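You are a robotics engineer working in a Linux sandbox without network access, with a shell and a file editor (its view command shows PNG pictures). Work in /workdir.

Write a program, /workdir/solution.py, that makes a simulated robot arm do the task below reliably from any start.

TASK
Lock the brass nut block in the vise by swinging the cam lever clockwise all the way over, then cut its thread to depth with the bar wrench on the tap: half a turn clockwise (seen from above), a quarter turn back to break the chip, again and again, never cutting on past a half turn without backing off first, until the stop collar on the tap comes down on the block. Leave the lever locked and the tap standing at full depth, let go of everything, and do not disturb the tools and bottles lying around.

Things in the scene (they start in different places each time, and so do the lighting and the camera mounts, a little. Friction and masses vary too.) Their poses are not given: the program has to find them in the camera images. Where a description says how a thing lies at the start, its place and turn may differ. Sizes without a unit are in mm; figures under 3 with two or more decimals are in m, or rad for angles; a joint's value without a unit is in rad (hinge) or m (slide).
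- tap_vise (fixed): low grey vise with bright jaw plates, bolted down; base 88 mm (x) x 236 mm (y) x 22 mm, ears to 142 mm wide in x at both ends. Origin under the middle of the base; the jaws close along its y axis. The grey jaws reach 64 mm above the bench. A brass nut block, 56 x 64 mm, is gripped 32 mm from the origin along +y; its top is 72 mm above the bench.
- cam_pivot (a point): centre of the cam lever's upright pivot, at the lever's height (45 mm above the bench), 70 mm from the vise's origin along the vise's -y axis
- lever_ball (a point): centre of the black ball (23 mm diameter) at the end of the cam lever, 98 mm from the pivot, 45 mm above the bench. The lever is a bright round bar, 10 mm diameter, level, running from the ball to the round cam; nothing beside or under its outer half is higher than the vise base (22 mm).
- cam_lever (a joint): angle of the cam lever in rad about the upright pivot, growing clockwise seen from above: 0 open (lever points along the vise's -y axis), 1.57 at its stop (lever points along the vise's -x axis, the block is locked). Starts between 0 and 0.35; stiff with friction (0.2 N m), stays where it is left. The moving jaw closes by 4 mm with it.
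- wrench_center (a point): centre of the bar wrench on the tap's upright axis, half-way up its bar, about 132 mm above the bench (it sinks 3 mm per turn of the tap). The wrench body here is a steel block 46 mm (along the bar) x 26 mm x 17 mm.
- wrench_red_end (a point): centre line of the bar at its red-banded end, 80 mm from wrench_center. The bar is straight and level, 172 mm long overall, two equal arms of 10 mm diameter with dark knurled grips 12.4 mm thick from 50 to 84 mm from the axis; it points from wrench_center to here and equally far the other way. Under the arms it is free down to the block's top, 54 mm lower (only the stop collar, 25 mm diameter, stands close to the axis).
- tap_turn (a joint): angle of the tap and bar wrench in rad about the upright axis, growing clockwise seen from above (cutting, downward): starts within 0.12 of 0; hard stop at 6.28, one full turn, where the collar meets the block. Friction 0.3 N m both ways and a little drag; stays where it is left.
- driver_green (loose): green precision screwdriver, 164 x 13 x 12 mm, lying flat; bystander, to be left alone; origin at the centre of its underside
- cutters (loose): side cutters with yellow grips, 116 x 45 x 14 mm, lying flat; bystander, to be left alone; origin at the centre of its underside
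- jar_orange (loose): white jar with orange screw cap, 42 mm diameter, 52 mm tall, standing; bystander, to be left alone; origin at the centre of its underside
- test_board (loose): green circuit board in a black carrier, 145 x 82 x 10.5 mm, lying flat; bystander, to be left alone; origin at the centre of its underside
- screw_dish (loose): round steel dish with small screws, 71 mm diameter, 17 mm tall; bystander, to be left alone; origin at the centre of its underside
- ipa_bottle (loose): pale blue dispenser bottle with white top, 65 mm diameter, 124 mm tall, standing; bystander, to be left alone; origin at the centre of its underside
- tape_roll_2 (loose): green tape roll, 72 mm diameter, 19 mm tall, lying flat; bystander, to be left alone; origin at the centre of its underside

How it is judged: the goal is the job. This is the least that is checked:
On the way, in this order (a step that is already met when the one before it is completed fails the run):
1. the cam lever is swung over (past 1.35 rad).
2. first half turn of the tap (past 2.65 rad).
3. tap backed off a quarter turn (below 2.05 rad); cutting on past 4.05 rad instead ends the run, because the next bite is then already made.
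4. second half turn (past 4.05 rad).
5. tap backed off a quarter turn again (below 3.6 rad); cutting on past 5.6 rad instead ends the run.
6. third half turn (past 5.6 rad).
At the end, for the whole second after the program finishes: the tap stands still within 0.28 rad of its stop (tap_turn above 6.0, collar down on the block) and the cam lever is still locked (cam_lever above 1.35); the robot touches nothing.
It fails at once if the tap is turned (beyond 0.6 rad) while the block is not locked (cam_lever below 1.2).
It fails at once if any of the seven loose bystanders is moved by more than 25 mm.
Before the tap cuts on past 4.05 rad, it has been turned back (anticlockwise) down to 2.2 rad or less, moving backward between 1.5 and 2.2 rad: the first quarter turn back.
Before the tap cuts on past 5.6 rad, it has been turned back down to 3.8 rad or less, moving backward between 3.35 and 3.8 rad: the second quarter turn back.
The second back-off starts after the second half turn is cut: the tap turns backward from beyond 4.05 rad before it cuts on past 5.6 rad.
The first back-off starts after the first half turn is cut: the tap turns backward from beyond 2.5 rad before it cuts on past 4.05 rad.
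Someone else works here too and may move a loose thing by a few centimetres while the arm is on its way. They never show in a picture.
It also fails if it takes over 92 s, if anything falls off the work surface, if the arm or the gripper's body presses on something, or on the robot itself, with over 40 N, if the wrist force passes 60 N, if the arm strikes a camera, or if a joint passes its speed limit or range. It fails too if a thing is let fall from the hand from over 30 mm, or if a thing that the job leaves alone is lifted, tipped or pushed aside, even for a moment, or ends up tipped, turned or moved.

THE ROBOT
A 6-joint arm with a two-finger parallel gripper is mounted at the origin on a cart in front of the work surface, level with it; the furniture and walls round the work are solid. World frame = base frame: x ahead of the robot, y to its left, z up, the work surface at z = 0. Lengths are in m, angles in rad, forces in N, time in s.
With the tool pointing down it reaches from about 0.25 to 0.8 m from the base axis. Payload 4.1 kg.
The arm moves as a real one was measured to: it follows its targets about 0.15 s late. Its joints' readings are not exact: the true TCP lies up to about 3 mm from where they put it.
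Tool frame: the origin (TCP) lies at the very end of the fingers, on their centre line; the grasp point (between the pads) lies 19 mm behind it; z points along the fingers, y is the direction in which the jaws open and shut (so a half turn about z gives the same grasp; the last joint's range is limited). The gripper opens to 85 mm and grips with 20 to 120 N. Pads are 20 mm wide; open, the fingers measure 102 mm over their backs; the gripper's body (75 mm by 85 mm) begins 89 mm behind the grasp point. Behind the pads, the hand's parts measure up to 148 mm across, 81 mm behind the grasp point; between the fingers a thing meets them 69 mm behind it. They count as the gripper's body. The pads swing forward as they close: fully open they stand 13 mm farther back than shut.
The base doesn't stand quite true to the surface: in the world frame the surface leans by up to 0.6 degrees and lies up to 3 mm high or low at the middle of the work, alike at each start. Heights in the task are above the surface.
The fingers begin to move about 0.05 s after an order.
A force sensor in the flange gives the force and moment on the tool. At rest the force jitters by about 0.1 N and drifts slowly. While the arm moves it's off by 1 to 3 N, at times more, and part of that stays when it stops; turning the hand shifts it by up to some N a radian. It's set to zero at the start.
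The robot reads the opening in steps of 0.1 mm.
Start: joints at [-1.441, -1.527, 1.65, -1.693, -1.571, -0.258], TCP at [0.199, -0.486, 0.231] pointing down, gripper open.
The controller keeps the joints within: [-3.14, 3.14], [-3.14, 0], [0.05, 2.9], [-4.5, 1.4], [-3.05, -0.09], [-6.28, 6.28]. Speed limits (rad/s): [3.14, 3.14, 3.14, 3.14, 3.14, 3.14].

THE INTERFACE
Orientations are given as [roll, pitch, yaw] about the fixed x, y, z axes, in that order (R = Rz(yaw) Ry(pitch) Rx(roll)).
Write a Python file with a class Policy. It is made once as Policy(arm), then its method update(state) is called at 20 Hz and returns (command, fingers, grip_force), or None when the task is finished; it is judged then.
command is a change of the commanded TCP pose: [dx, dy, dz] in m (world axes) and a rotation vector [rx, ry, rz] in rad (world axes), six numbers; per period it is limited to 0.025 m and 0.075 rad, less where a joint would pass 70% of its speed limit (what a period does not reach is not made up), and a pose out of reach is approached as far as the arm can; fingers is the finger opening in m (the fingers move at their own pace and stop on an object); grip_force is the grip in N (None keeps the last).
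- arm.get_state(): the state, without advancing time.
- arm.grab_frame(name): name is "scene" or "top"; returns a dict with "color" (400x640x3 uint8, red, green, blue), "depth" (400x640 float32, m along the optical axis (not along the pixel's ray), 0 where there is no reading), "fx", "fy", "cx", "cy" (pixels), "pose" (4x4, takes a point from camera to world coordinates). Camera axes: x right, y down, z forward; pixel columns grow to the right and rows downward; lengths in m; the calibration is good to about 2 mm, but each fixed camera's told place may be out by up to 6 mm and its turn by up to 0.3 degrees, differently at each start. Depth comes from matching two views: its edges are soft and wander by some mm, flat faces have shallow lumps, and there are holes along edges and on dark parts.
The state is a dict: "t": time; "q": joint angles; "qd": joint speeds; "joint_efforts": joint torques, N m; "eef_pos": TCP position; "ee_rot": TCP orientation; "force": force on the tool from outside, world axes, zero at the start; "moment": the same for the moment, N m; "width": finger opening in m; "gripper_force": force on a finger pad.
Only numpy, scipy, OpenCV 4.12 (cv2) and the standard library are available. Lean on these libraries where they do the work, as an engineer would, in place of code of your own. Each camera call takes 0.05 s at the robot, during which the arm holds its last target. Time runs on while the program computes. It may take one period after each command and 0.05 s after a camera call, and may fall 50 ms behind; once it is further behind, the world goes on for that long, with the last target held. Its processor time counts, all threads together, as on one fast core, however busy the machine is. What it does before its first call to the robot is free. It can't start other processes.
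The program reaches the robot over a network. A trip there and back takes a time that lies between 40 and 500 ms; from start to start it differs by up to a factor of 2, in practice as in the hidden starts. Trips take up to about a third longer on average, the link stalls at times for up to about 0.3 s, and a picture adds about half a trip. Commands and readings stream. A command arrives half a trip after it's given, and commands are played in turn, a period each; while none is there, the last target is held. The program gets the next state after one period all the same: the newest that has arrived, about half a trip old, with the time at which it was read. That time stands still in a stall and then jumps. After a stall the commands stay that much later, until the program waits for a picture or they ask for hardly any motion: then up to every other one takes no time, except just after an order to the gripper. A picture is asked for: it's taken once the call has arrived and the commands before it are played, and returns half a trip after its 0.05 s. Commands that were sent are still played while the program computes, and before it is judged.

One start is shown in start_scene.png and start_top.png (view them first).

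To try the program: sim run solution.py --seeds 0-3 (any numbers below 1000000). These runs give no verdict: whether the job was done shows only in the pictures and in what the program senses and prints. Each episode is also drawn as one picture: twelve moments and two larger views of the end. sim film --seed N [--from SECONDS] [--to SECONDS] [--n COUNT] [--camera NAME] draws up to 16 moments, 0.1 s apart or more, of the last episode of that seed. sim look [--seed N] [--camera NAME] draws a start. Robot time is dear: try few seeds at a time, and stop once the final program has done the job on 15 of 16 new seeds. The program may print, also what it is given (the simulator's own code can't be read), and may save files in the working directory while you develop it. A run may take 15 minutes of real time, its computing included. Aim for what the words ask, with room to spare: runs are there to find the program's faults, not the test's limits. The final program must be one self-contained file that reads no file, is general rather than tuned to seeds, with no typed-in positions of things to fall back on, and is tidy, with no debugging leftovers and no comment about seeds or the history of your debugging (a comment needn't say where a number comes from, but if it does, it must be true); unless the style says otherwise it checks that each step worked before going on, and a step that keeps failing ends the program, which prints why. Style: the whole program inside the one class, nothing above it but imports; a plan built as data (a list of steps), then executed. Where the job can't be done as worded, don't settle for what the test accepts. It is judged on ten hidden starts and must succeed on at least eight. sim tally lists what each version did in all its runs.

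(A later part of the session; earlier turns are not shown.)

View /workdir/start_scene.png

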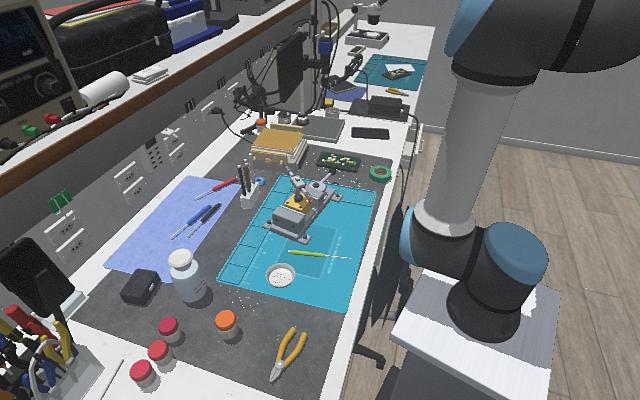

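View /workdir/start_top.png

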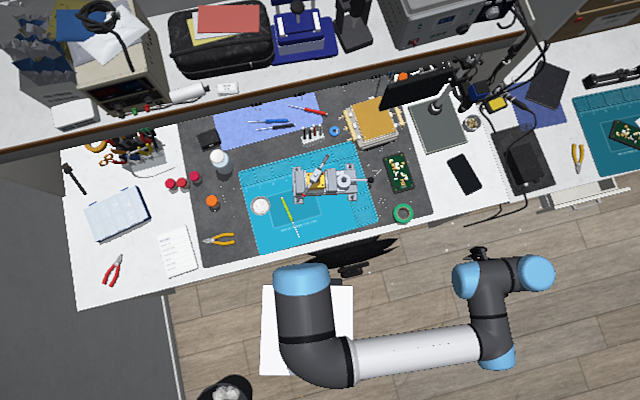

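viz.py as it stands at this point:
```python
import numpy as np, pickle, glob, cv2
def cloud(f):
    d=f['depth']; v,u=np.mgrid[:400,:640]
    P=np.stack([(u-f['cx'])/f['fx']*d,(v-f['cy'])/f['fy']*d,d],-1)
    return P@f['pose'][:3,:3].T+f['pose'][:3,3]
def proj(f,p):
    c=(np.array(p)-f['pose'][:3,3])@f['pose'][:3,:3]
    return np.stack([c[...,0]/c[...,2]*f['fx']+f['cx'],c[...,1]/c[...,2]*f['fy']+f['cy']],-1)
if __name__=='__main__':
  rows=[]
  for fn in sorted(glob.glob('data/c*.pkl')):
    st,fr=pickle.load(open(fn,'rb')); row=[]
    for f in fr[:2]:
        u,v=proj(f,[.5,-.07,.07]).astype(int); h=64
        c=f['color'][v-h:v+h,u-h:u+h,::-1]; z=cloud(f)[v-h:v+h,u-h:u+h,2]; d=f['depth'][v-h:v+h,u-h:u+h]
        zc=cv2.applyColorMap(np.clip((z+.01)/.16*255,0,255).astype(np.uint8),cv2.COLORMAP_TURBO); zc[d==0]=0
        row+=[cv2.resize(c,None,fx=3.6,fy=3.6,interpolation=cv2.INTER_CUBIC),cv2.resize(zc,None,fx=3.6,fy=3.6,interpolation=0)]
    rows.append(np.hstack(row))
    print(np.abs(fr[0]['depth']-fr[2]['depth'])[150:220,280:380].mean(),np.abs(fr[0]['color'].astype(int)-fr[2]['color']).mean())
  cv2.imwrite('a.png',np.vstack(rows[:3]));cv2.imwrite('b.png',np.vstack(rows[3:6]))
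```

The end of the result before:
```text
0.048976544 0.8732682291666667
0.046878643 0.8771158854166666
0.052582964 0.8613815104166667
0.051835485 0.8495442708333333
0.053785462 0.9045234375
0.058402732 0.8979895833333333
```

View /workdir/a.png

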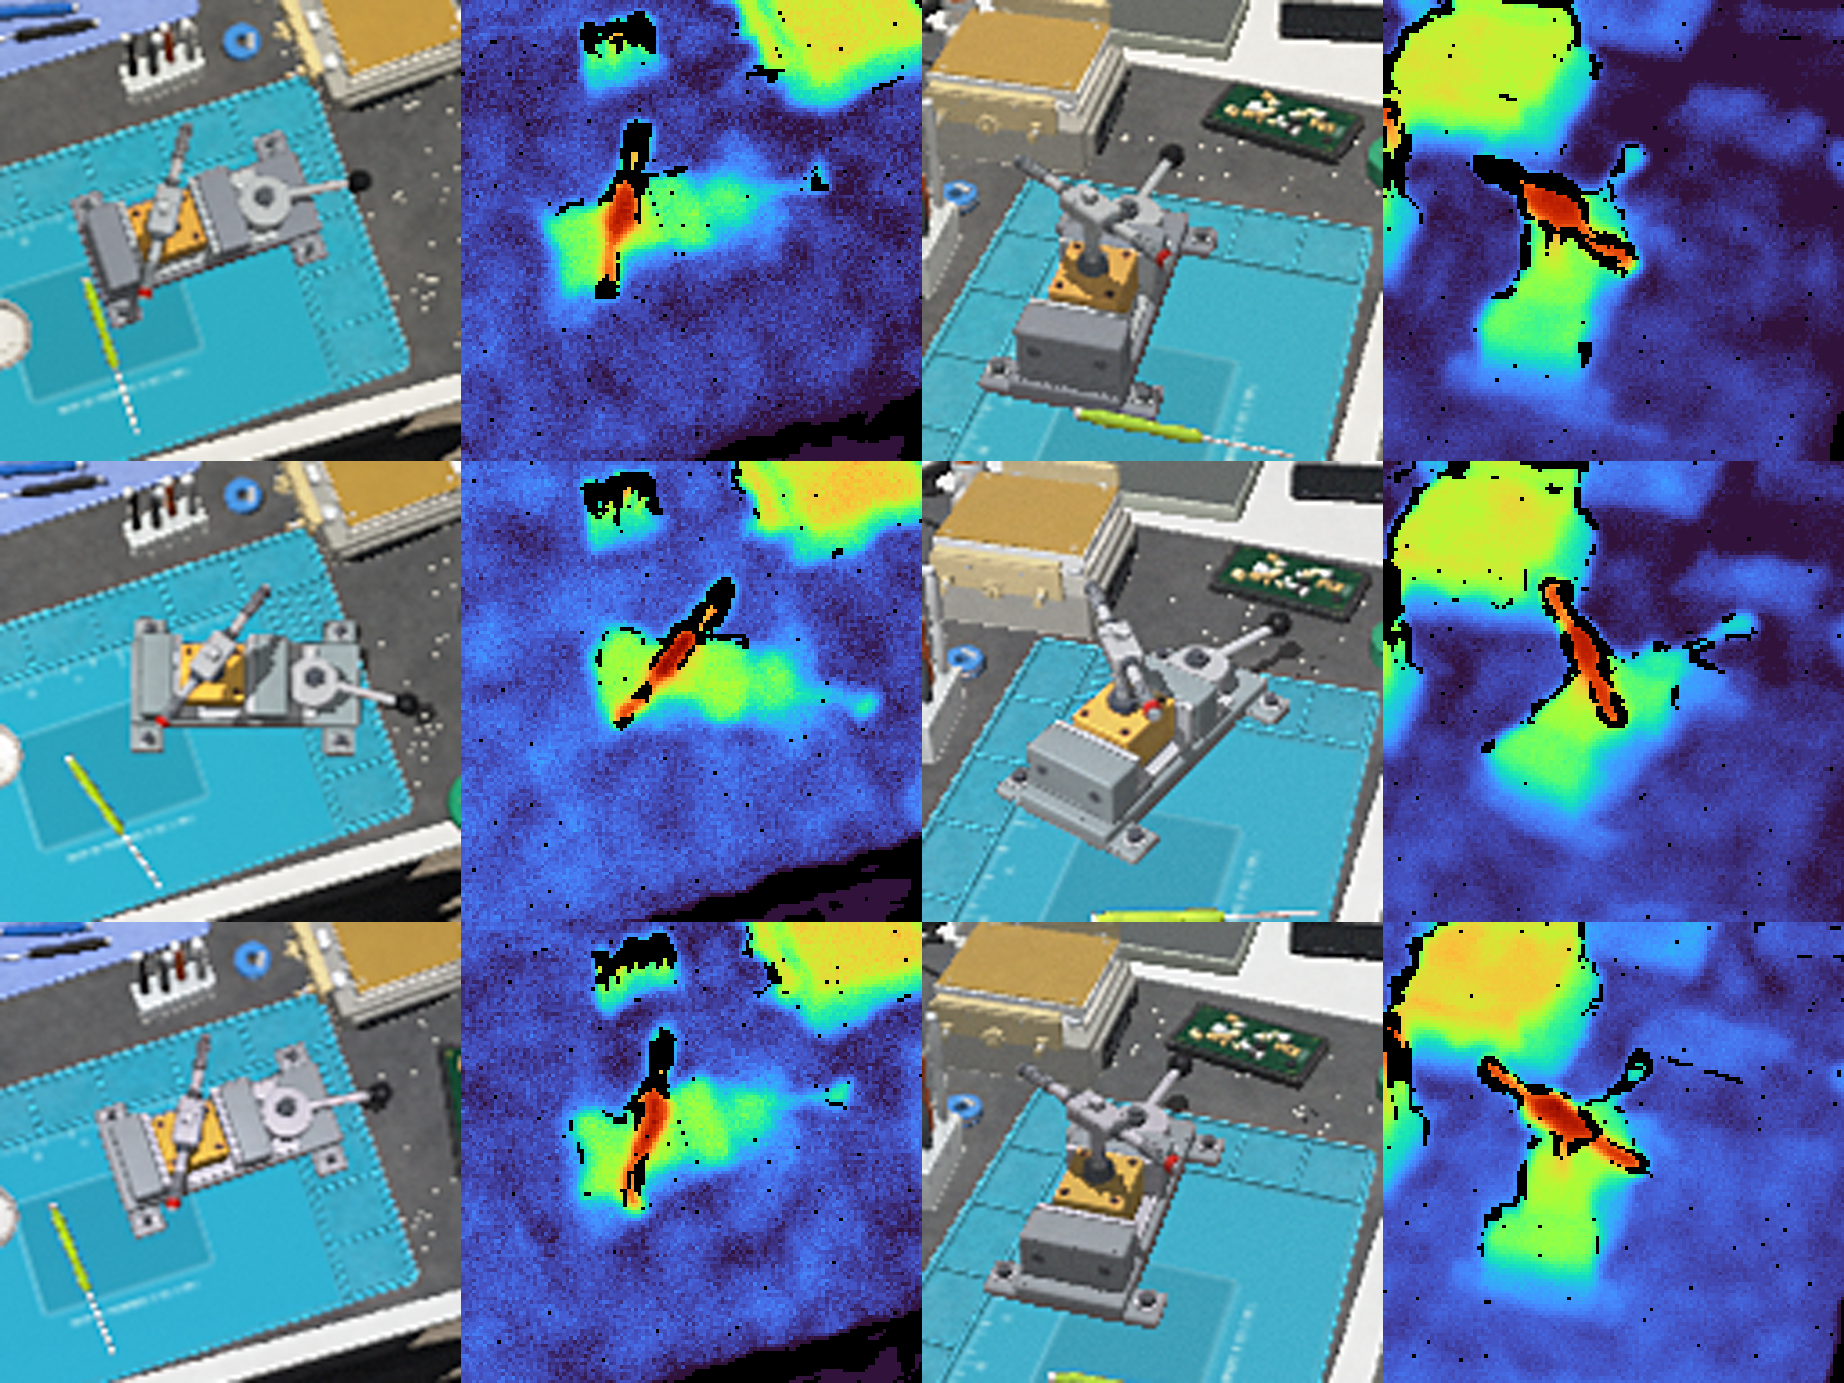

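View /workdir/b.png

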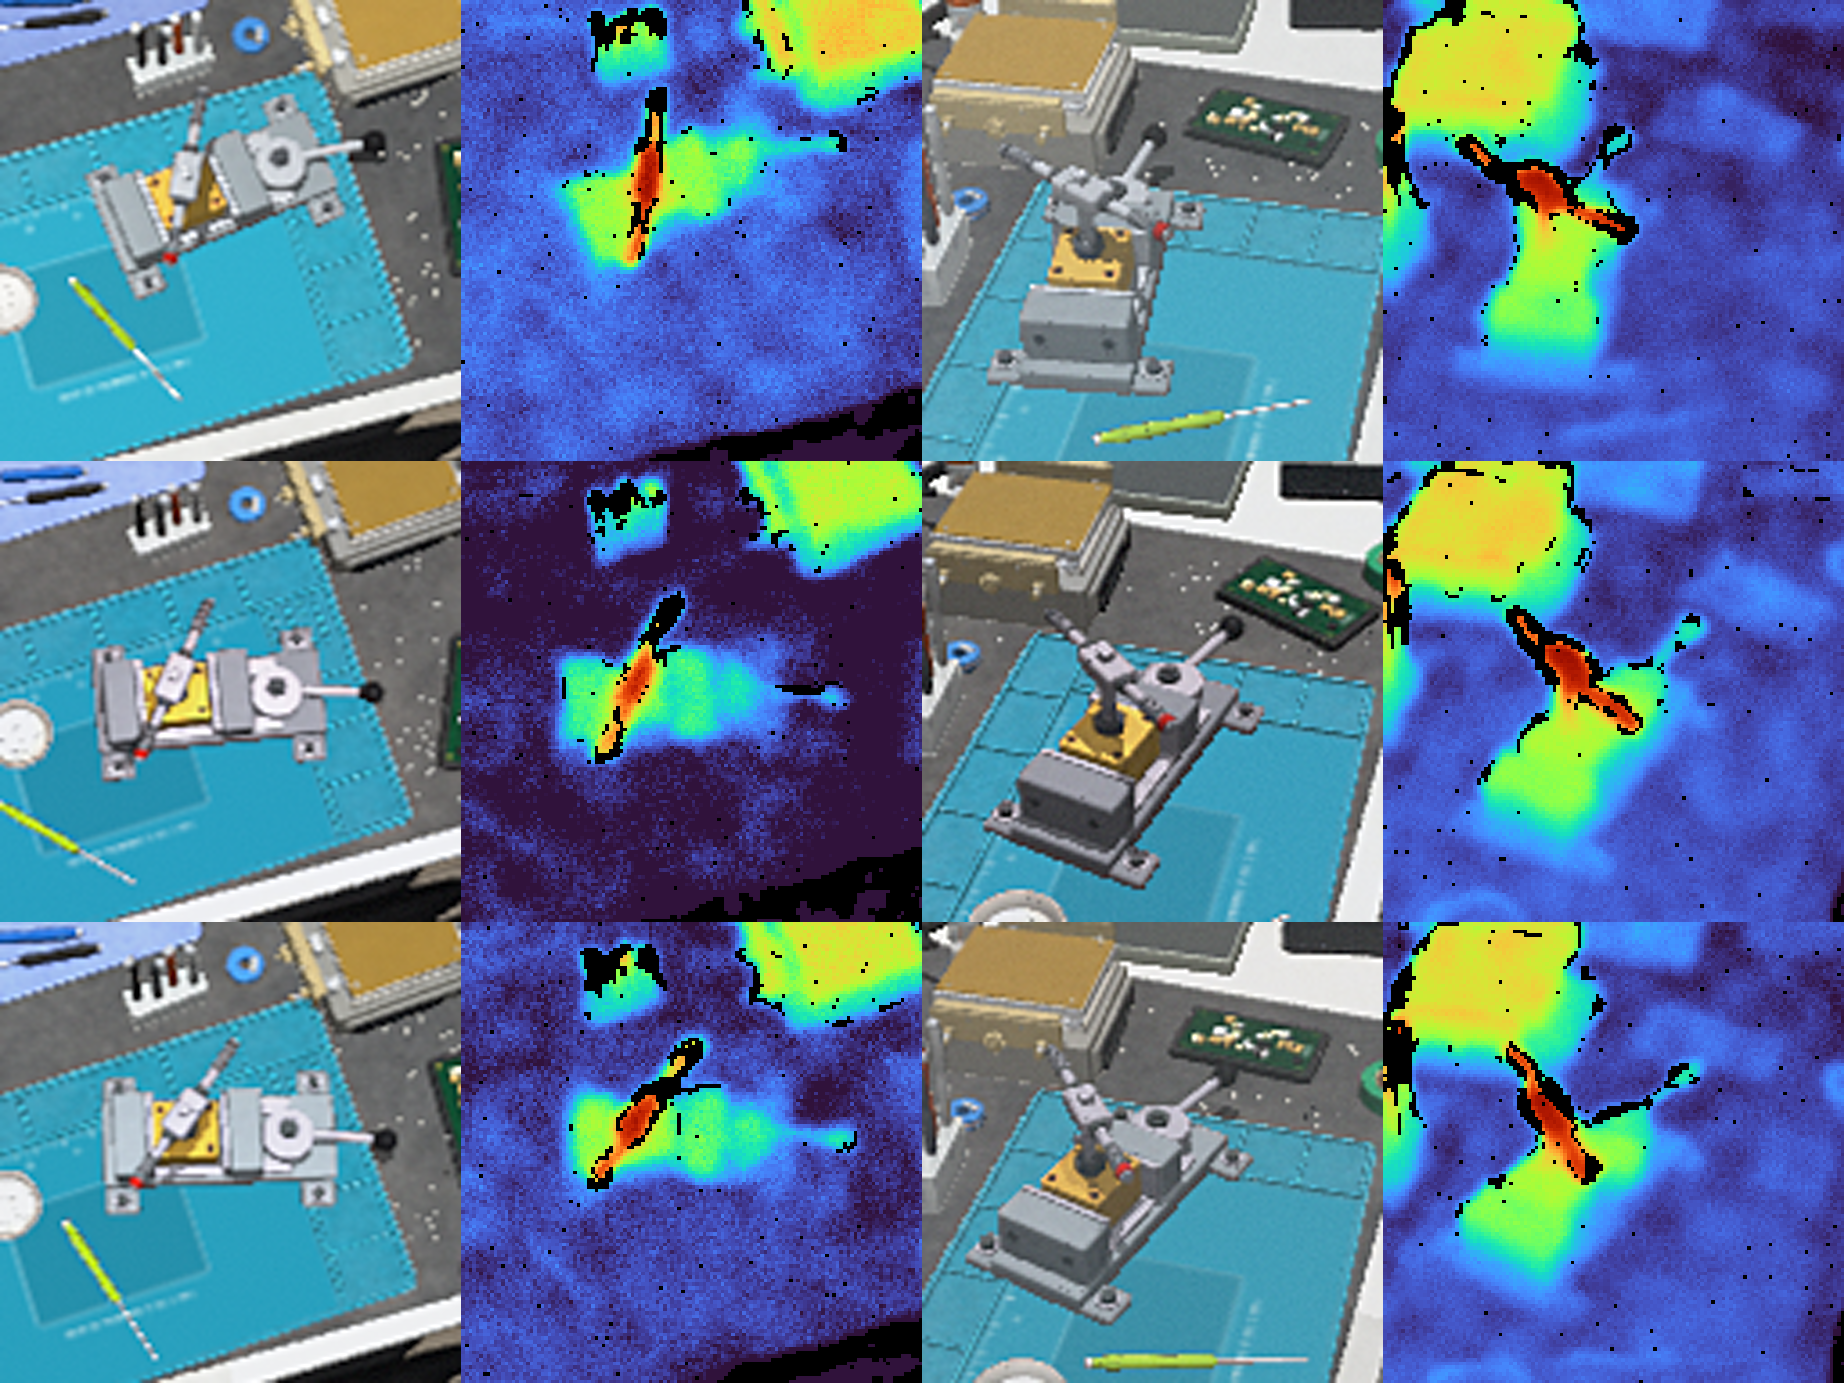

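```bash
cd /workdir; cat > viz2.py <<'E'
from viz import *
fs=sorted(glob.glob('data/c*.pkl'))
def hmap(P,x0,x1,y0,y1,r):
    H=np.full((int((x1-x0)/r),int((y1-y0)/r)),-1.)
    i=((x1-P[:,0])/r).astype(int);j=((y1-P[:,1])/r).astype(int);m=(i>=0)&(j>=0)&(i<H.shape[0])&(j<H.shape[1])
    np.maximum.at(H,(i[m],j[m]),P[m,2]);return H
st,fr=pickle.load(open(fs[0],'rb'))
P=np.vstack([cloud(f)[f['depth']>0] for f in fr])
H=hmap(P,-.1,1.1,-.9,.7,.005)
im=cv2.applyColorMap(np.clip(H/.5*255,0,255).astype(np.uint8),cv2.COLORMAP_TURBO);im[H<-.1]=0
im=cv2.resize(im,None,fx=4,fy=4,interpolation=0)
for x in np.arange(0,1.1,.2): cv2.putText(im,'x%.1f'%x,(0,int((1.1-x)*800)),0,.5,(255,255,255))
for y in np.arange(-.8,.7,.2): cv2.putText(im,'|y%.1f'%y,(int((.7-y)*800),950),0,.5,(255,255,255))
cv2.imwrite('a.png',im)
rows=[]
for fn in fs[3:5]:
  st,fr=pickle.load(open(fn,'rb'))
  for f in fr[:2]:
    row=[]
    for z in (.055,.072,.136):
        X,Y=np.meshgrid(np.arange(.64,.36,-.0007),np.arange(.12,-.29,-.0007),indexing='ij')
        uv=proj(f,np.stack([X,Y,X*0+z],-1)).astype(np.float32)
        row.append(cv2.remap(f['color'][...,::-1].copy(),uv[...,0],uv[...,1],cv2.INTER_CUBIC))
    rows.append(np.hstack(row))
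cv2.imwrite('b.png',np.vstack(rows))
E
python3 viz2.py
```

View /workdir/a.png

View /workdir/b.png

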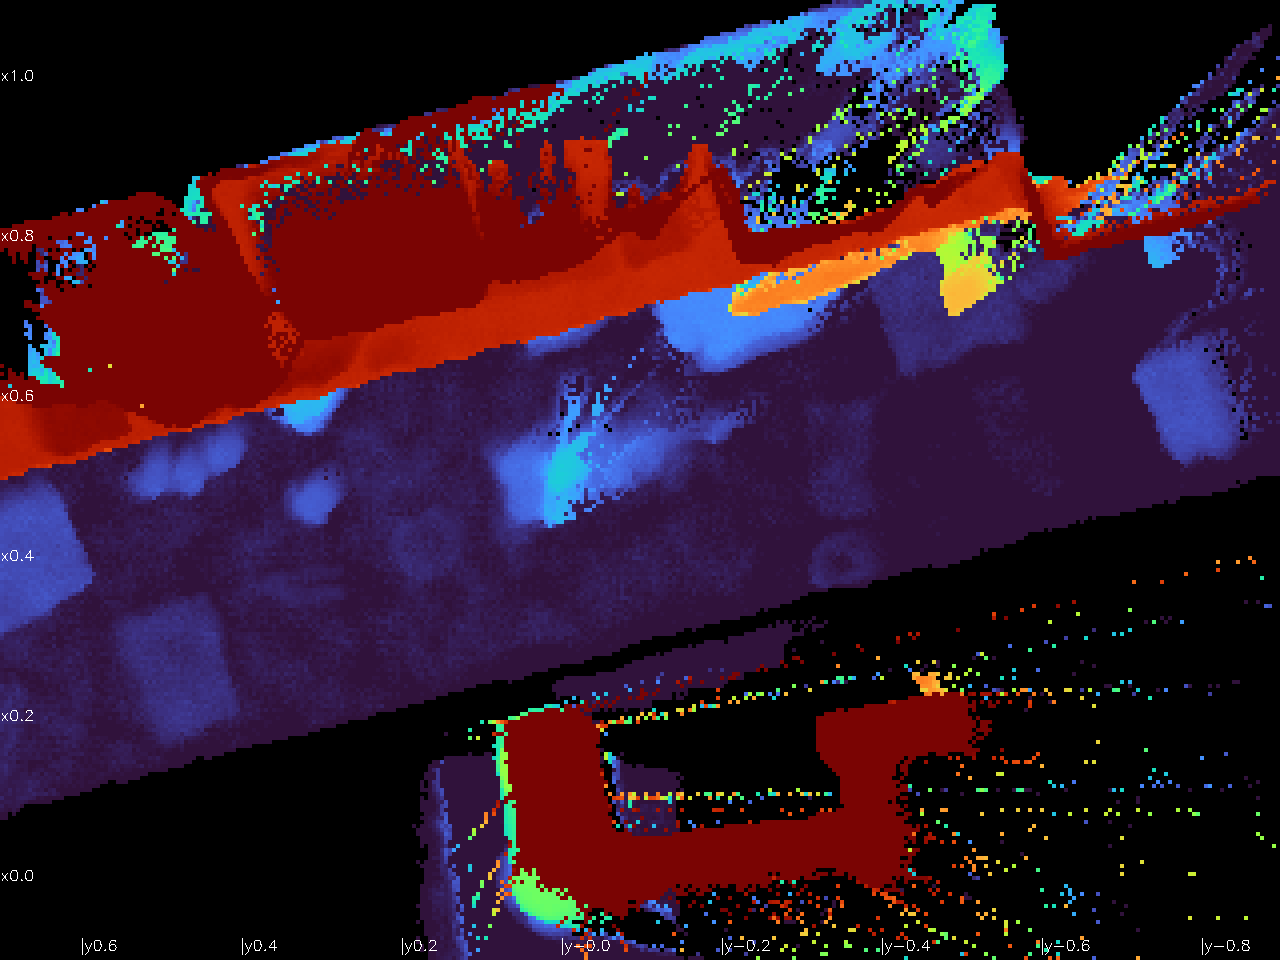

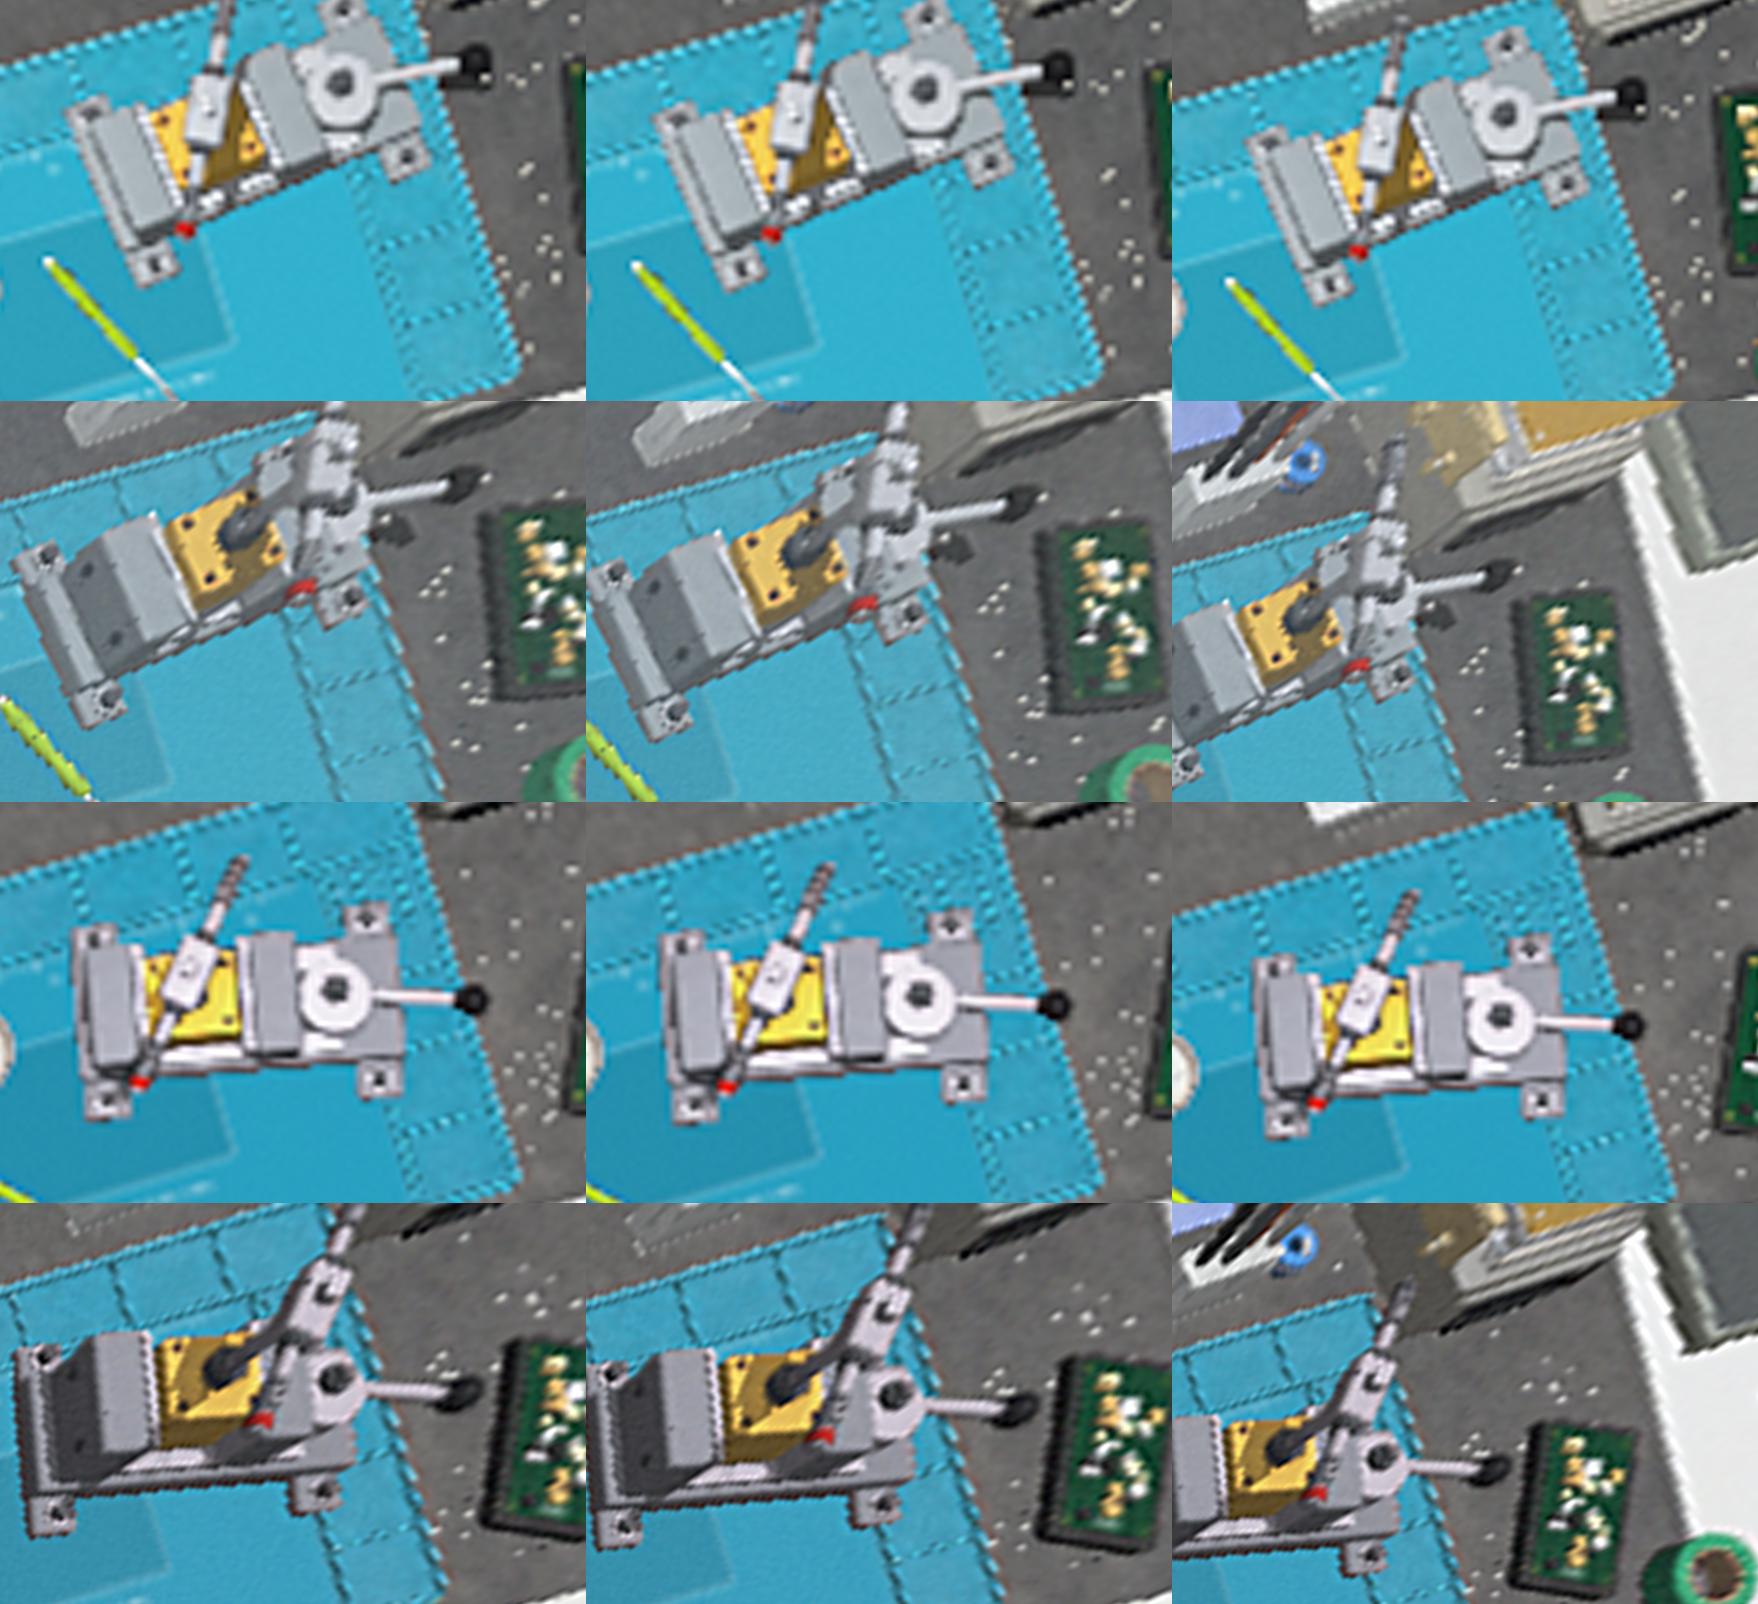

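```bash
cd /workdir; cat > per.py <<'E'
from viz import *
from scipy import ndimage
import time
def fuse(frs):
    f=dict(frs[0]); D=np.stack([g['depth'] for g in frs]); n=(D>0).sum(0)
    f['depth']=D.sum(0)/np.maximum(n,1); f['color']=np.mean([g['color'] for g in frs],0).astype(np.uint8); return f
for fn in sorted(glob.glob('data/c*.pkl')):
    st,fr=pickle.load(open(fn,'rb'))
    print(fn)
    for f in (fuse(fr[0:4:2]),fuse(fr[1:4:2])):
        P=cloud(f); ok=f['depth']>0; hsv=cv2.cvtColor(f['color'],cv2.COLOR_RGB2HSV)
        r=np.hypot(P[...,0],P[...,1])
        m=ok&(np.hypot(P[...,0]-.5,P[...,1]+.03)<.25)&(np.abs(P[...,2])<.02)
        A=np.c_[P[m][:,:2]-[.5,-.03],np.ones(m.sum())]; w=np.ones(len(A),bool)
        for k in range(5):
            c=np.linalg.lstsq(A[w],P[m][w,2],rcond=None)[0]; e=P[m][:,2]-A@c; w=np.abs(e)<2*e[w].std()
        print('  plane',c.round(4),e[w].std().round(4))
        br=(hsv[...,0]>=14)&(hsv[...,0]<=30)&(hsv[...,1]>100)&(hsv[...,2]>70)&ok&(r<.8)&(r>.25)&(P[...,2]>.04)&(P[...,2]<.14)
        L,n=ndimage.label(ndimage.binary_dilation(br,iterations=3))
        for i in range(1,n+1):
            k=(L==i)&br
            if k.sum()>15: print('    brass',k.sum(),np.median(P[k],0).round(3),np.median(hsv[k],0))
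        C=f['color'].astype(float); red=(C[...,0]>1.6*np.maximum(C[...,1],C[...,2]))&(C[...,0]>70)
        L,n=ndimage.label(red)
        for i in range(1,n+1):
            v,u=np.nonzero(L==i); d=f['pose'][:3,:3]@[(u.mean()-f['cx'])/f['fx'],(v.mean()-f['cy'])/f['fy'],1]
            p=f['pose'][:3,3]+d*(.132-f['pose'][2,3])/d[2]
            p2=f['pose'][:3,3]+d*(.132+c[2]-f['pose'][2,3])/d[2]
            if np.hypot(p[0]-.48,p[1])<.12: print('    red',len(u),p.round(4),p2.round(4),np.median(hsv[v,u],0))
E
python3 per.py
```

```text
data/c7569520806_866.pkl
  plane [-0.0033  0.0127 -0.    ] 0.003
    brass 952 [ 0.723 -0.217  0.084] [ 20. 167. 196.]
    brass 167 [ 0.503 -0.015  0.069] [ 19. 175. 209.]
    red 1 [0.508  0.0207 0.132 ] [0.508  0.0207 0.132 ] [ 10. 149. 130.]
    red 9 [0.4345 0.0161 0.132 ] [0.4345 0.0161 0.132 ] [  2. 178. 160.]
  plane [-0.0064  0.0103 -0.0035] 0.0022
    brass 495 [ 0.725 -0.222  0.08 ] [ 20. 147. 197.]
    brass 285 [ 0.508 -0.004  0.063] [ 18. 152. 134.]
    red 14 [0.4413 0.0125 0.132 ] [0.4434 0.0091 0.1285] [  1.  190.5 140. ]
data/c7569727577_868.pkl
  plane [-0.0051  0.0103  0.0059] 0.0033
    brass 776 [ 0.725 -0.221  0.089] [ 20. 165. 194.]
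    brass 168 [ 0.509 -0.059  0.073] [ 20. 173. 189.]
    red 1 [ 0.5254 -0.0734  0.132 ] [ 0.5239 -0.0733  0.1379] [  8. 129. 101.]
    red 9 [ 0.4616 -0.0017  0.132 ] [ 0.4604 -0.0019  0.1379] [  1. 219. 175.]
  plane [-0.0057  0.0117 -0.0014] 0.0023
    brass 560 [ 0.72  -0.214  0.081] [ 20. 143. 194.]
    brass 252 [ 0.501 -0.03   0.066] [ 20.  146.  223.5]
    red 14 [0.4528 0.004  0.132 ] [0.4538 0.0026 0.1306] [  1. 173. 184.]
data/c7570350627_865.pkl
  plane [-0.0043 -0.0003  0.003 ] 0.003
    brass 818 [ 0.723 -0.228  0.086] [ 20. 159. 190.]
    brass 164 [ 0.515 -0.041  0.066] [ 20.  169.  232.5]
    red 8 [ 0.4425 -0.0118  0.132 ] [ 0.442  -0.0119  0.135 ] [  1.  201.5 187. ]
  plane [-0.0023  0.0048  0.0047] 0.002
    brass 519 [ 0.724 -0.216  0.089] [ 20. 141. 189.]
    brass 272 [ 0.51  -0.014  0.071] [ 20.  148.  131.5]
    red 1 [0.5032 0.0176 0.132 ] [0.4998 0.0221 0.1367] [  7. 131. 117.]
    red 14 [ 0.4473 -0.0085  0.132 ] [ 0.4443 -0.0037  0.1367] [  1. 182. 151.]
data/c7570894044_867.pkl
  plane [-0.0069  0.0057  0.007 ] 0.0031
    brass 825 [ 0.724 -0.224  0.09 ] [ 20. 160. 191.]
    brass 171 [ 0.533 -0.035  0.075] [ 21. 165. 168.]
    red 11 [ 0.4657 -0.0098  0.132 ] [ 0.4643 -0.0099  0.139 ] [  0. 166. 169.]
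  plane [-0.0101  0.0112  0.0028] 0.0019
    brass 563 [ 0.717 -0.223  0.084] [ 20. 129. 184.]
    brass 226 [ 0.522 -0.014  0.07 ] [ 21. 133. 224.]
    red 14 [ 0.4574 -0.0131  0.132 ] [ 0.4555 -0.0103  0.1348] [  0.5 156.  149.5]
data/c7584454224_909.pkl
  plane [-0.0094  0.0069 -0.01  ] 0.0034
    brass 787 [ 0.724 -0.226  0.074] [ 20. 160. 176.]
    brass 164 [ 0.495 -0.027  0.061] [ 26.  162.5 226. ]
    brass 28 [0.459 0.385 0.043] [ 14.  208.5 239. ]
    red 10 [0.4306 0.0186 0.132 ] [0.4324 0.0191 0.122 ] [  1. 195. 189.]
  plane [-0.0065  0.0063  0.0041] 0.0021
    brass 455 [ 0.725 -0.216  0.088] [ 20. 141. 174.]
    brass 322 [ 0.493 -0.005  0.072] [ 20. 154. 152.]
    red 12 [0.4399 0.0155 0.132 ] [0.4373 0.0197 0.1361] [  1.  206.5 171. ]
data/c7584815023_906.pkl
  plane [-0.0113  0.0058 -0.0003] 0.0029
    brass 917 [ 0.719 -0.223  0.083] [ 20. 162. 176.]
    brass 162 [ 0.517 -0.037  0.065] [ 22. 172. 207.]
    brass 57 [0.437 0.365 0.048] [ 14. 208. 240.]
    red 10 [0.4634 0.0217 0.132 ] [0.4634 0.0217 0.1317] [  1.  210.  186.5]
  plane [-0.0125  0.0061  0.0031] 0.0023
    brass 517 [ 0.724 -0.223  0.086] [ 19. 136. 173.]
    brass 231 [ 0.52  -0.011  0.07 ] [ 19. 135. 150.]
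    red 11 [0.4726 0.0165 0.132 ] [0.4705 0.0195 0.1351] [  1. 170. 181.]
```

```bash
cd /workdir; cat > vision.txt <<'E'
    # ------------------------------------------------------------------ vision

    def view(self, name):
        """The mean of two frames from one camera, with a world point for every pixel."""
        frames = [self.arm.grab_frame(name) for _ in range(2)]
        view = dict(frames[0])
        depths = np.stack([f["depth"] for f in frames])
        depth = depths.sum(0) / np.maximum((depths > 0).sum(0), 1)
        depth[depth == 0] = np.nan
        v, u = np.indices(depth.shape)
        rays = np.dstack([(u - view["cx"]) / view["fx"], (v - view["cy"]) / view["fy"], np.ones(depth.shape)])
        view["rays"] = rays @ view["pose"][:3, :3].T
        view["points"] = view["pose"][:3, 3] + view["rays"] * depth[..., None]
        view["color"] = cv2.addWeighted(frames[0]["color"], 0.5, frames[1]["color"], 0.5, 0)
        return view

    @staticmethod
    def on_plane(view, mask, z):
        """Where the masked pixels' rays meet the level plane at height z."""
        rays, eye = view["rays"][mask], view["pose"][:3, 3]
        return eye[:2] + rays[:, :2] * ((z - eye[2]) / rays[:, 2:])

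    @staticmethod
    def brightness(view, xy, z):
        """Grey values of the picture at a 2-D array of places xy on the level plane at height z."""
        points = np.dstack([xy, np.full(xy.shape[:2], z)])
        cam = (points - view["pose"][:3, 3]) @ view["pose"][:3, :3]
        uv = cam[..., :2] / cam[..., 2:] * [view["fx"], view["fy"]] + [view["cx"], view["cy"]]
        grey = cv2.cvtColor(view["color"], cv2.COLOR_RGB2GRAY).astype(np.float32)
        return cv2.remap(grey, uv.astype(np.float32), None, cv2.INTER_LINEAR)

    @staticmethod
    def blobs(mask, min_pixels, bridge=0):
        """The mask's connected parts, largest first; gaps of up to twice bridge pixels are ignored."""
        grown = cv2.dilate(mask.astype(np.uint8), np.ones((3, 3), np.uint8), iterations=bridge)
        labels = cv2.connectedComponents(grown)[1] * mask
        sizes = np.bincount(labels.ravel())
        return [labels == i for i in np.argsort(-sizes) if i and sizes[i] >= min_pixels]

    def find_wrench(self, view):
        """Find a brass block with a red-banded bar over it.

        Returns the tap's axis, the bar's heading and the bench's level as this camera sees them, or None.
        """
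        xy, z = view["points"][..., :2], view["points"][..., 2]
        hsv = cv2.cvtColor(view["color"], cv2.COLOR_RGB2HSV)
        brass = cv2.inRange(hsv, (12, 90, 60), (33, 255, 255)) > 0
        brass &= (np.abs(z - self.BLOCK_Z) < 0.035) & (np.linalg.norm(xy, axis=2) < self.REACH)
        r, g, b = cv2.split(view["color"].astype(np.float32))
        red = (r > 1.6 * np.maximum(g, b)) & (r > 60) & ((hsv[..., 0] < 7) | (hsv[..., 0] > 170))
        for block in self.blobs(brass, 40, bridge=3):
            middle = np.median(xy[block], axis=0)
            away = np.linalg.norm(xy - middle, axis=2)
            bench = (away < 0.2) & (np.abs(z) < 0.02)
            if np.percentile(away[block], 90) > 0.055 or not bench.any():
                continue
            level = np.median(z[bench])
            bar_z = level + self.WRENCH_Z
            bar = (away < 0.11) & (np.abs(z - bar_z) < 0.022)
            near = red.copy()
            near[red] = np.abs(np.linalg.norm(self.on_plane(view, red, bar_z) - middle, axis=1) - self.BAND_R) < 0.035
            if bar.sum() < 40:
                continue
            for band in self.blobs(near, 3):
                line = np.vstack([self.on_plane(view, bar | band, bar_z)]).astype(np.float32)
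                along, point = cv2.fitLine(line * 1000, cv2.DIST_HUBER, 6, 0.01, 0.001).reshape(2, 2).astype(float)
                point /= 1000
                to_band = self.on_plane(view, band, bar_z).mean(0) - point
                along *= np.sign(to_band @ along)
                axis = point + along * (to_band @ along - self.BAND_R)
                on_bar = np.linalg.norm(to_band - along * (to_band @ along)) < 0.012
                if on_bar and np.linalg.norm(axis - middle) < 0.035:
                    return axis, np.arctan2(along[1], along[0]), level
        return None

    def find_lever(self, view, axis, level):
        """From above: the heading from the tap to the cam's pivot, and the lever's angle, or None."""
        xy, z = view["points"][..., :2] - axis, view["points"][..., 2] - level
        ring = np.abs(np.linalg.norm(xy, axis=2) - self.TAP_TO_PIVOT) < 0.015
        cam = ring & (np.abs(z - self.CAM_TOP_Z) < 0.015)
        parts = self.blobs(cam, 25)
        if not parts:
            return None
        x, y = np.median(xy[parts[0]], axis=0)

        # The pivot is the dark screw in the middle of the bright cam.
        headings, radii = np.meshgrid(np.arctan2(y, x) + np.linspace(-0.3, 0.3, 61),
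                                      self.TAP_TO_PIVOT + np.linspace(-0.007, 0.007, 15))
        spots = (axis + radii[..., None] * self.unit(headings)).reshape(-1, 1, 2)
        circle = self.unit(np.linspace(0, 2 * np.pi, 16, endpoint=False))
        face, screw = (self.brightness(view, spots + radius * circle, level + self.CAM_TOP_Z) for radius in (0.015, 0.004))
        contrast = face.mean(1) - face.std(1) - screw.mean(1)
        best = contrast.argmax()
        heading, pivot = headings.ravel()[best], spots[best, 0]

        # The lever is a bright spoke with a black ball at its end.
        angles = np.linspace(-0.3, np.pi / 2 + 0.3, 218)
        spokes = self.unit(heading - angles)[:, None]
        bar = self.brightness(view, pivot + spokes * np.linspace(0.035, 0.08, 16)[:, None], level + self.LEVER_Z)
        ball = self.brightness(view, pivot + spokes * self.BALL_R + 0.006 * circle, level + self.LEVER_Z)
        lever_contrast = bar.mean(1) - ball.mean(1)
        self.dbg = (contrast.max(), lever_contrast.max(), radii.ravel()[best], heading - np.arctan2(y, x))
        if contrast.max() < 15 or lever_contrast.max() < 50:
            return None
        return heading, angles[ndimage.gaussian_filter1d(lever_contrast, 3).argmax()]

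    @staticmethod
    def unit(heading):
        return np.stack([np.cos(heading), np.sin(heading)], axis=-1)
E
cat > head.txt <<'E'
import cv2
import numpy as np
from scipy import ndimage
from scipy.spatial.transform import Rotation
class Policy:
    REACH=.8; BLOCK_Z=.072; WRENCH_Z=.132; BAND_R=.08; TAP_TO_PIVOT=.102; CAM_TOP_Z=.055; LEVER_Z=.045; BALL_R=.098
E
cat head.txt vision.txt > vis.py
cat > tv.py <<'E'
import sys,importlib,time
from viz import *
Policy=importlib.import_module(sys.argv[1]).Policy
class Arm:
    def __init__(s,fr): s.fr=list(fr)
    def grab_frame(s,n):
        i=[f['name'] for f in s.fr].index(n); return s.fr.pop(i)
ims=[]
for fn in sorted(glob.glob('data/c*.pkl')):
    st,fr=pickle.load(open(fn,'rb'))
    p=Policy.__new__(Policy); p.arm=Arm(fr); t=time.time()
    T=p.view('top');S=p.view('scene');a=p.find_wrench(T);b=p.find_wrench(S);l=p.find_lever(T,a[0],a[2])
    print(a[0].round(4),(b[0]-a[0]).round(4),np.round([a[1],b[1]-a[1]],3),np.round(l,3),'rel',round(a[1]-l[0],3),np.round(getattr(p,'dbg',0),3),round(time.time()-t,2))
    def draw(V,pts):
        u,v=proj(V,[*a[0]+[0,-.04],.07]).astype(int);h=50;k=6
        im=cv2.resize(V['color'][v-h:v+h,u-h:u+h,::-1],None,fx=k,fy=k,interpolation=cv2.INTER_CUBIC)
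        for q in pts: cv2.circle(im,tuple(((proj(V,q)-[u-h,v-h]+.5)*k).astype(int)),3,(255,0,255),-1)
        return im
    pv=a[0]+.102*p.unit(l[0])
    ims.append(draw(T,[[*(a[0]+r*p.unit(a[1])),.132+a[2]] for r in(-.08,0,.08)]+[[*pv,.055+a[2]],[*(pv+.098*p.unit(l[0]-l[1])),.045+a[2]]]))
    ims.append(draw(S,[[*(b[0]+r*p.unit(b[1])),.132+b[2]] for r in(-.08,0,.08)]))
ims=ims[-12:]
cv2.imwrite('a.png',np.vstack([np.hstack(ims[i:i+4]) for i in range(0,12,4)]))
E
python3 tv.py vis
```

View /workdir/a.png

```text
[0.5129 0.0008] [ 0.0066 -0.0113] [ 2.943 -0.104] [-1.301  0.09 ] rel 4.244 [1.04599e+02 1.68763e+02 1.05000e-01 6.00000e-02] 0.31
[ 0.5235 -0.051 ] [-0.0069  0.0057] [2.447 0.008] [-1.656  0.19 ] rel 4.102 [1.20450e+02 1.80238e+02 1.03000e-01 4.00000e-02] 0.23
[ 0.5204 -0.0276] [0.0015 0.0077] [2.902 0.015] [-1.266  0.14 ] rel 4.168 [1.27508e+02 1.80422e+02 1.02000e-01 5.00000e-02] 0.22
[ 0.5428 -0.0243] [-0.009   0.0014] [ 2.982 -0.027] [-1.19  0.18] rel 4.172 [ 1.27172e+02  1.88357e+02  1.01000e-01 -1.00000e-02] 0.13
[ 0.5044 -0.0152] [0.0052 0.005 ] [2.716 0.021] [-1.504  0.12 ] rel 4.219 [1.59943e+02 2.06611e+02 1.00000e-01 1.00000e-02] 0.13
[ 0.5298 -0.0227] [ 0.0057 -0.0013] [ 2.525 -0.012] [-1.594  0.1  ] rel 4.119 [1.37041e+02 1.95867e+02 1.03000e-01 3.00000e-02] 0.16
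```

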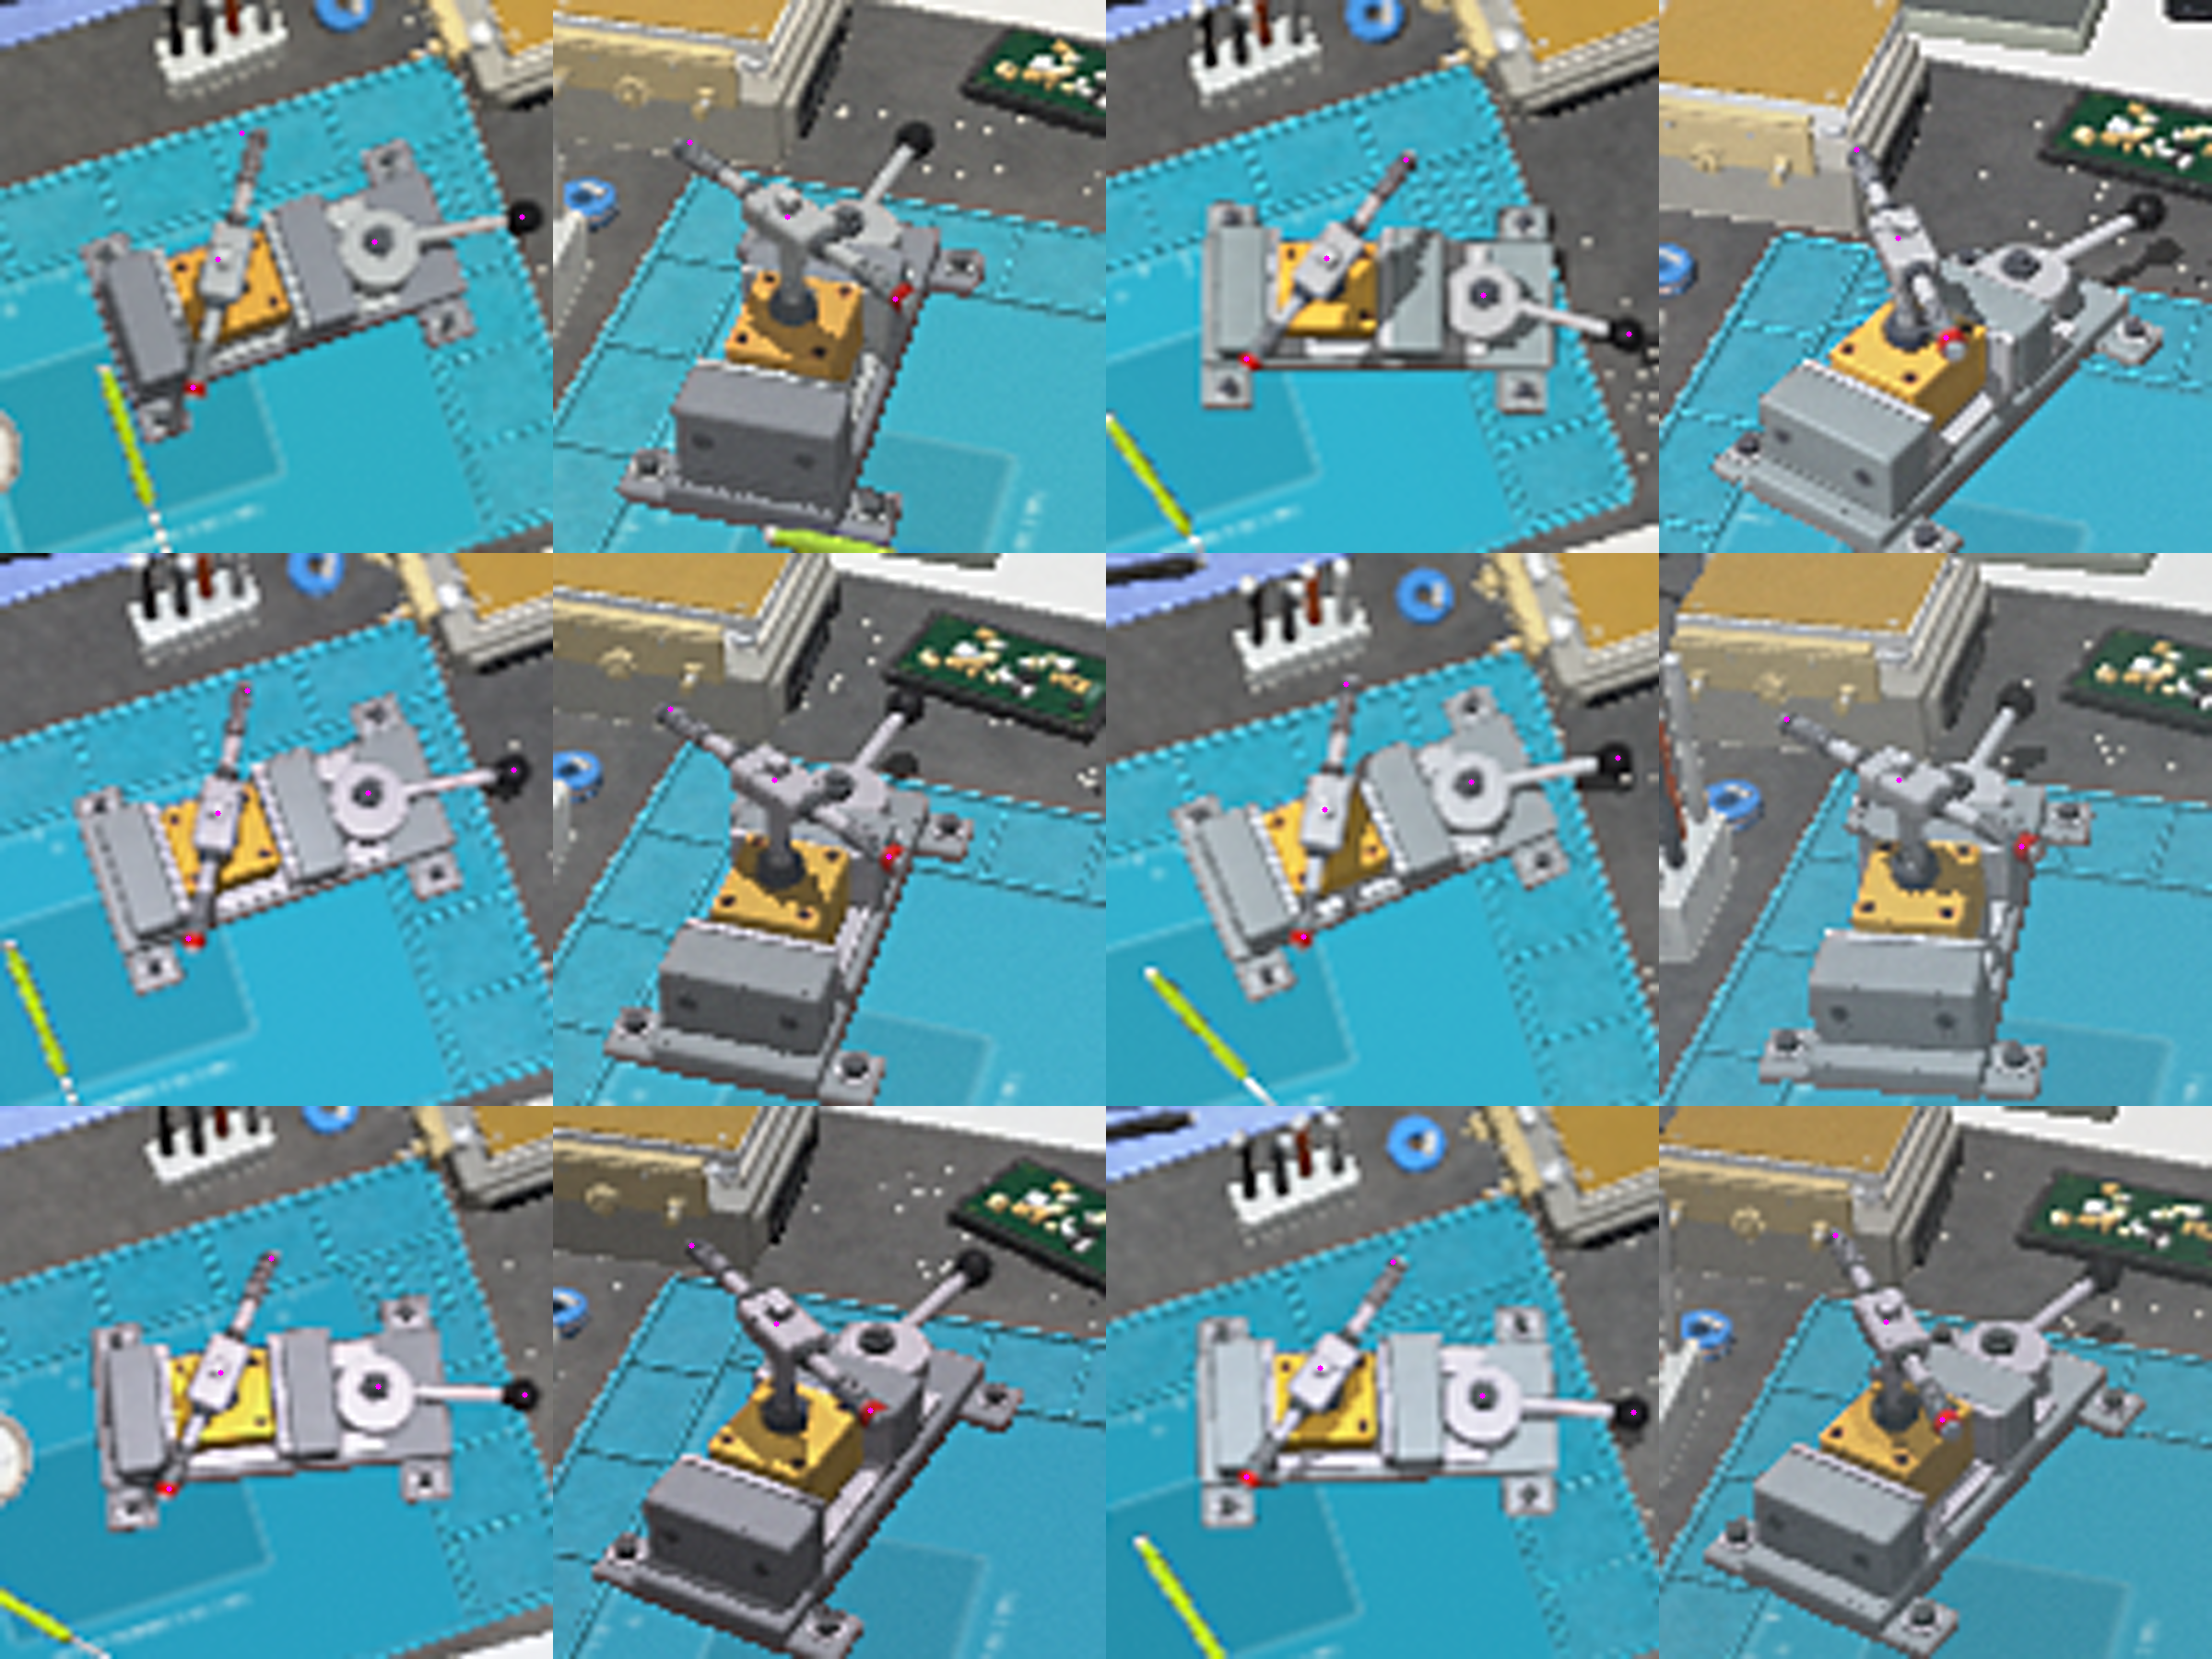

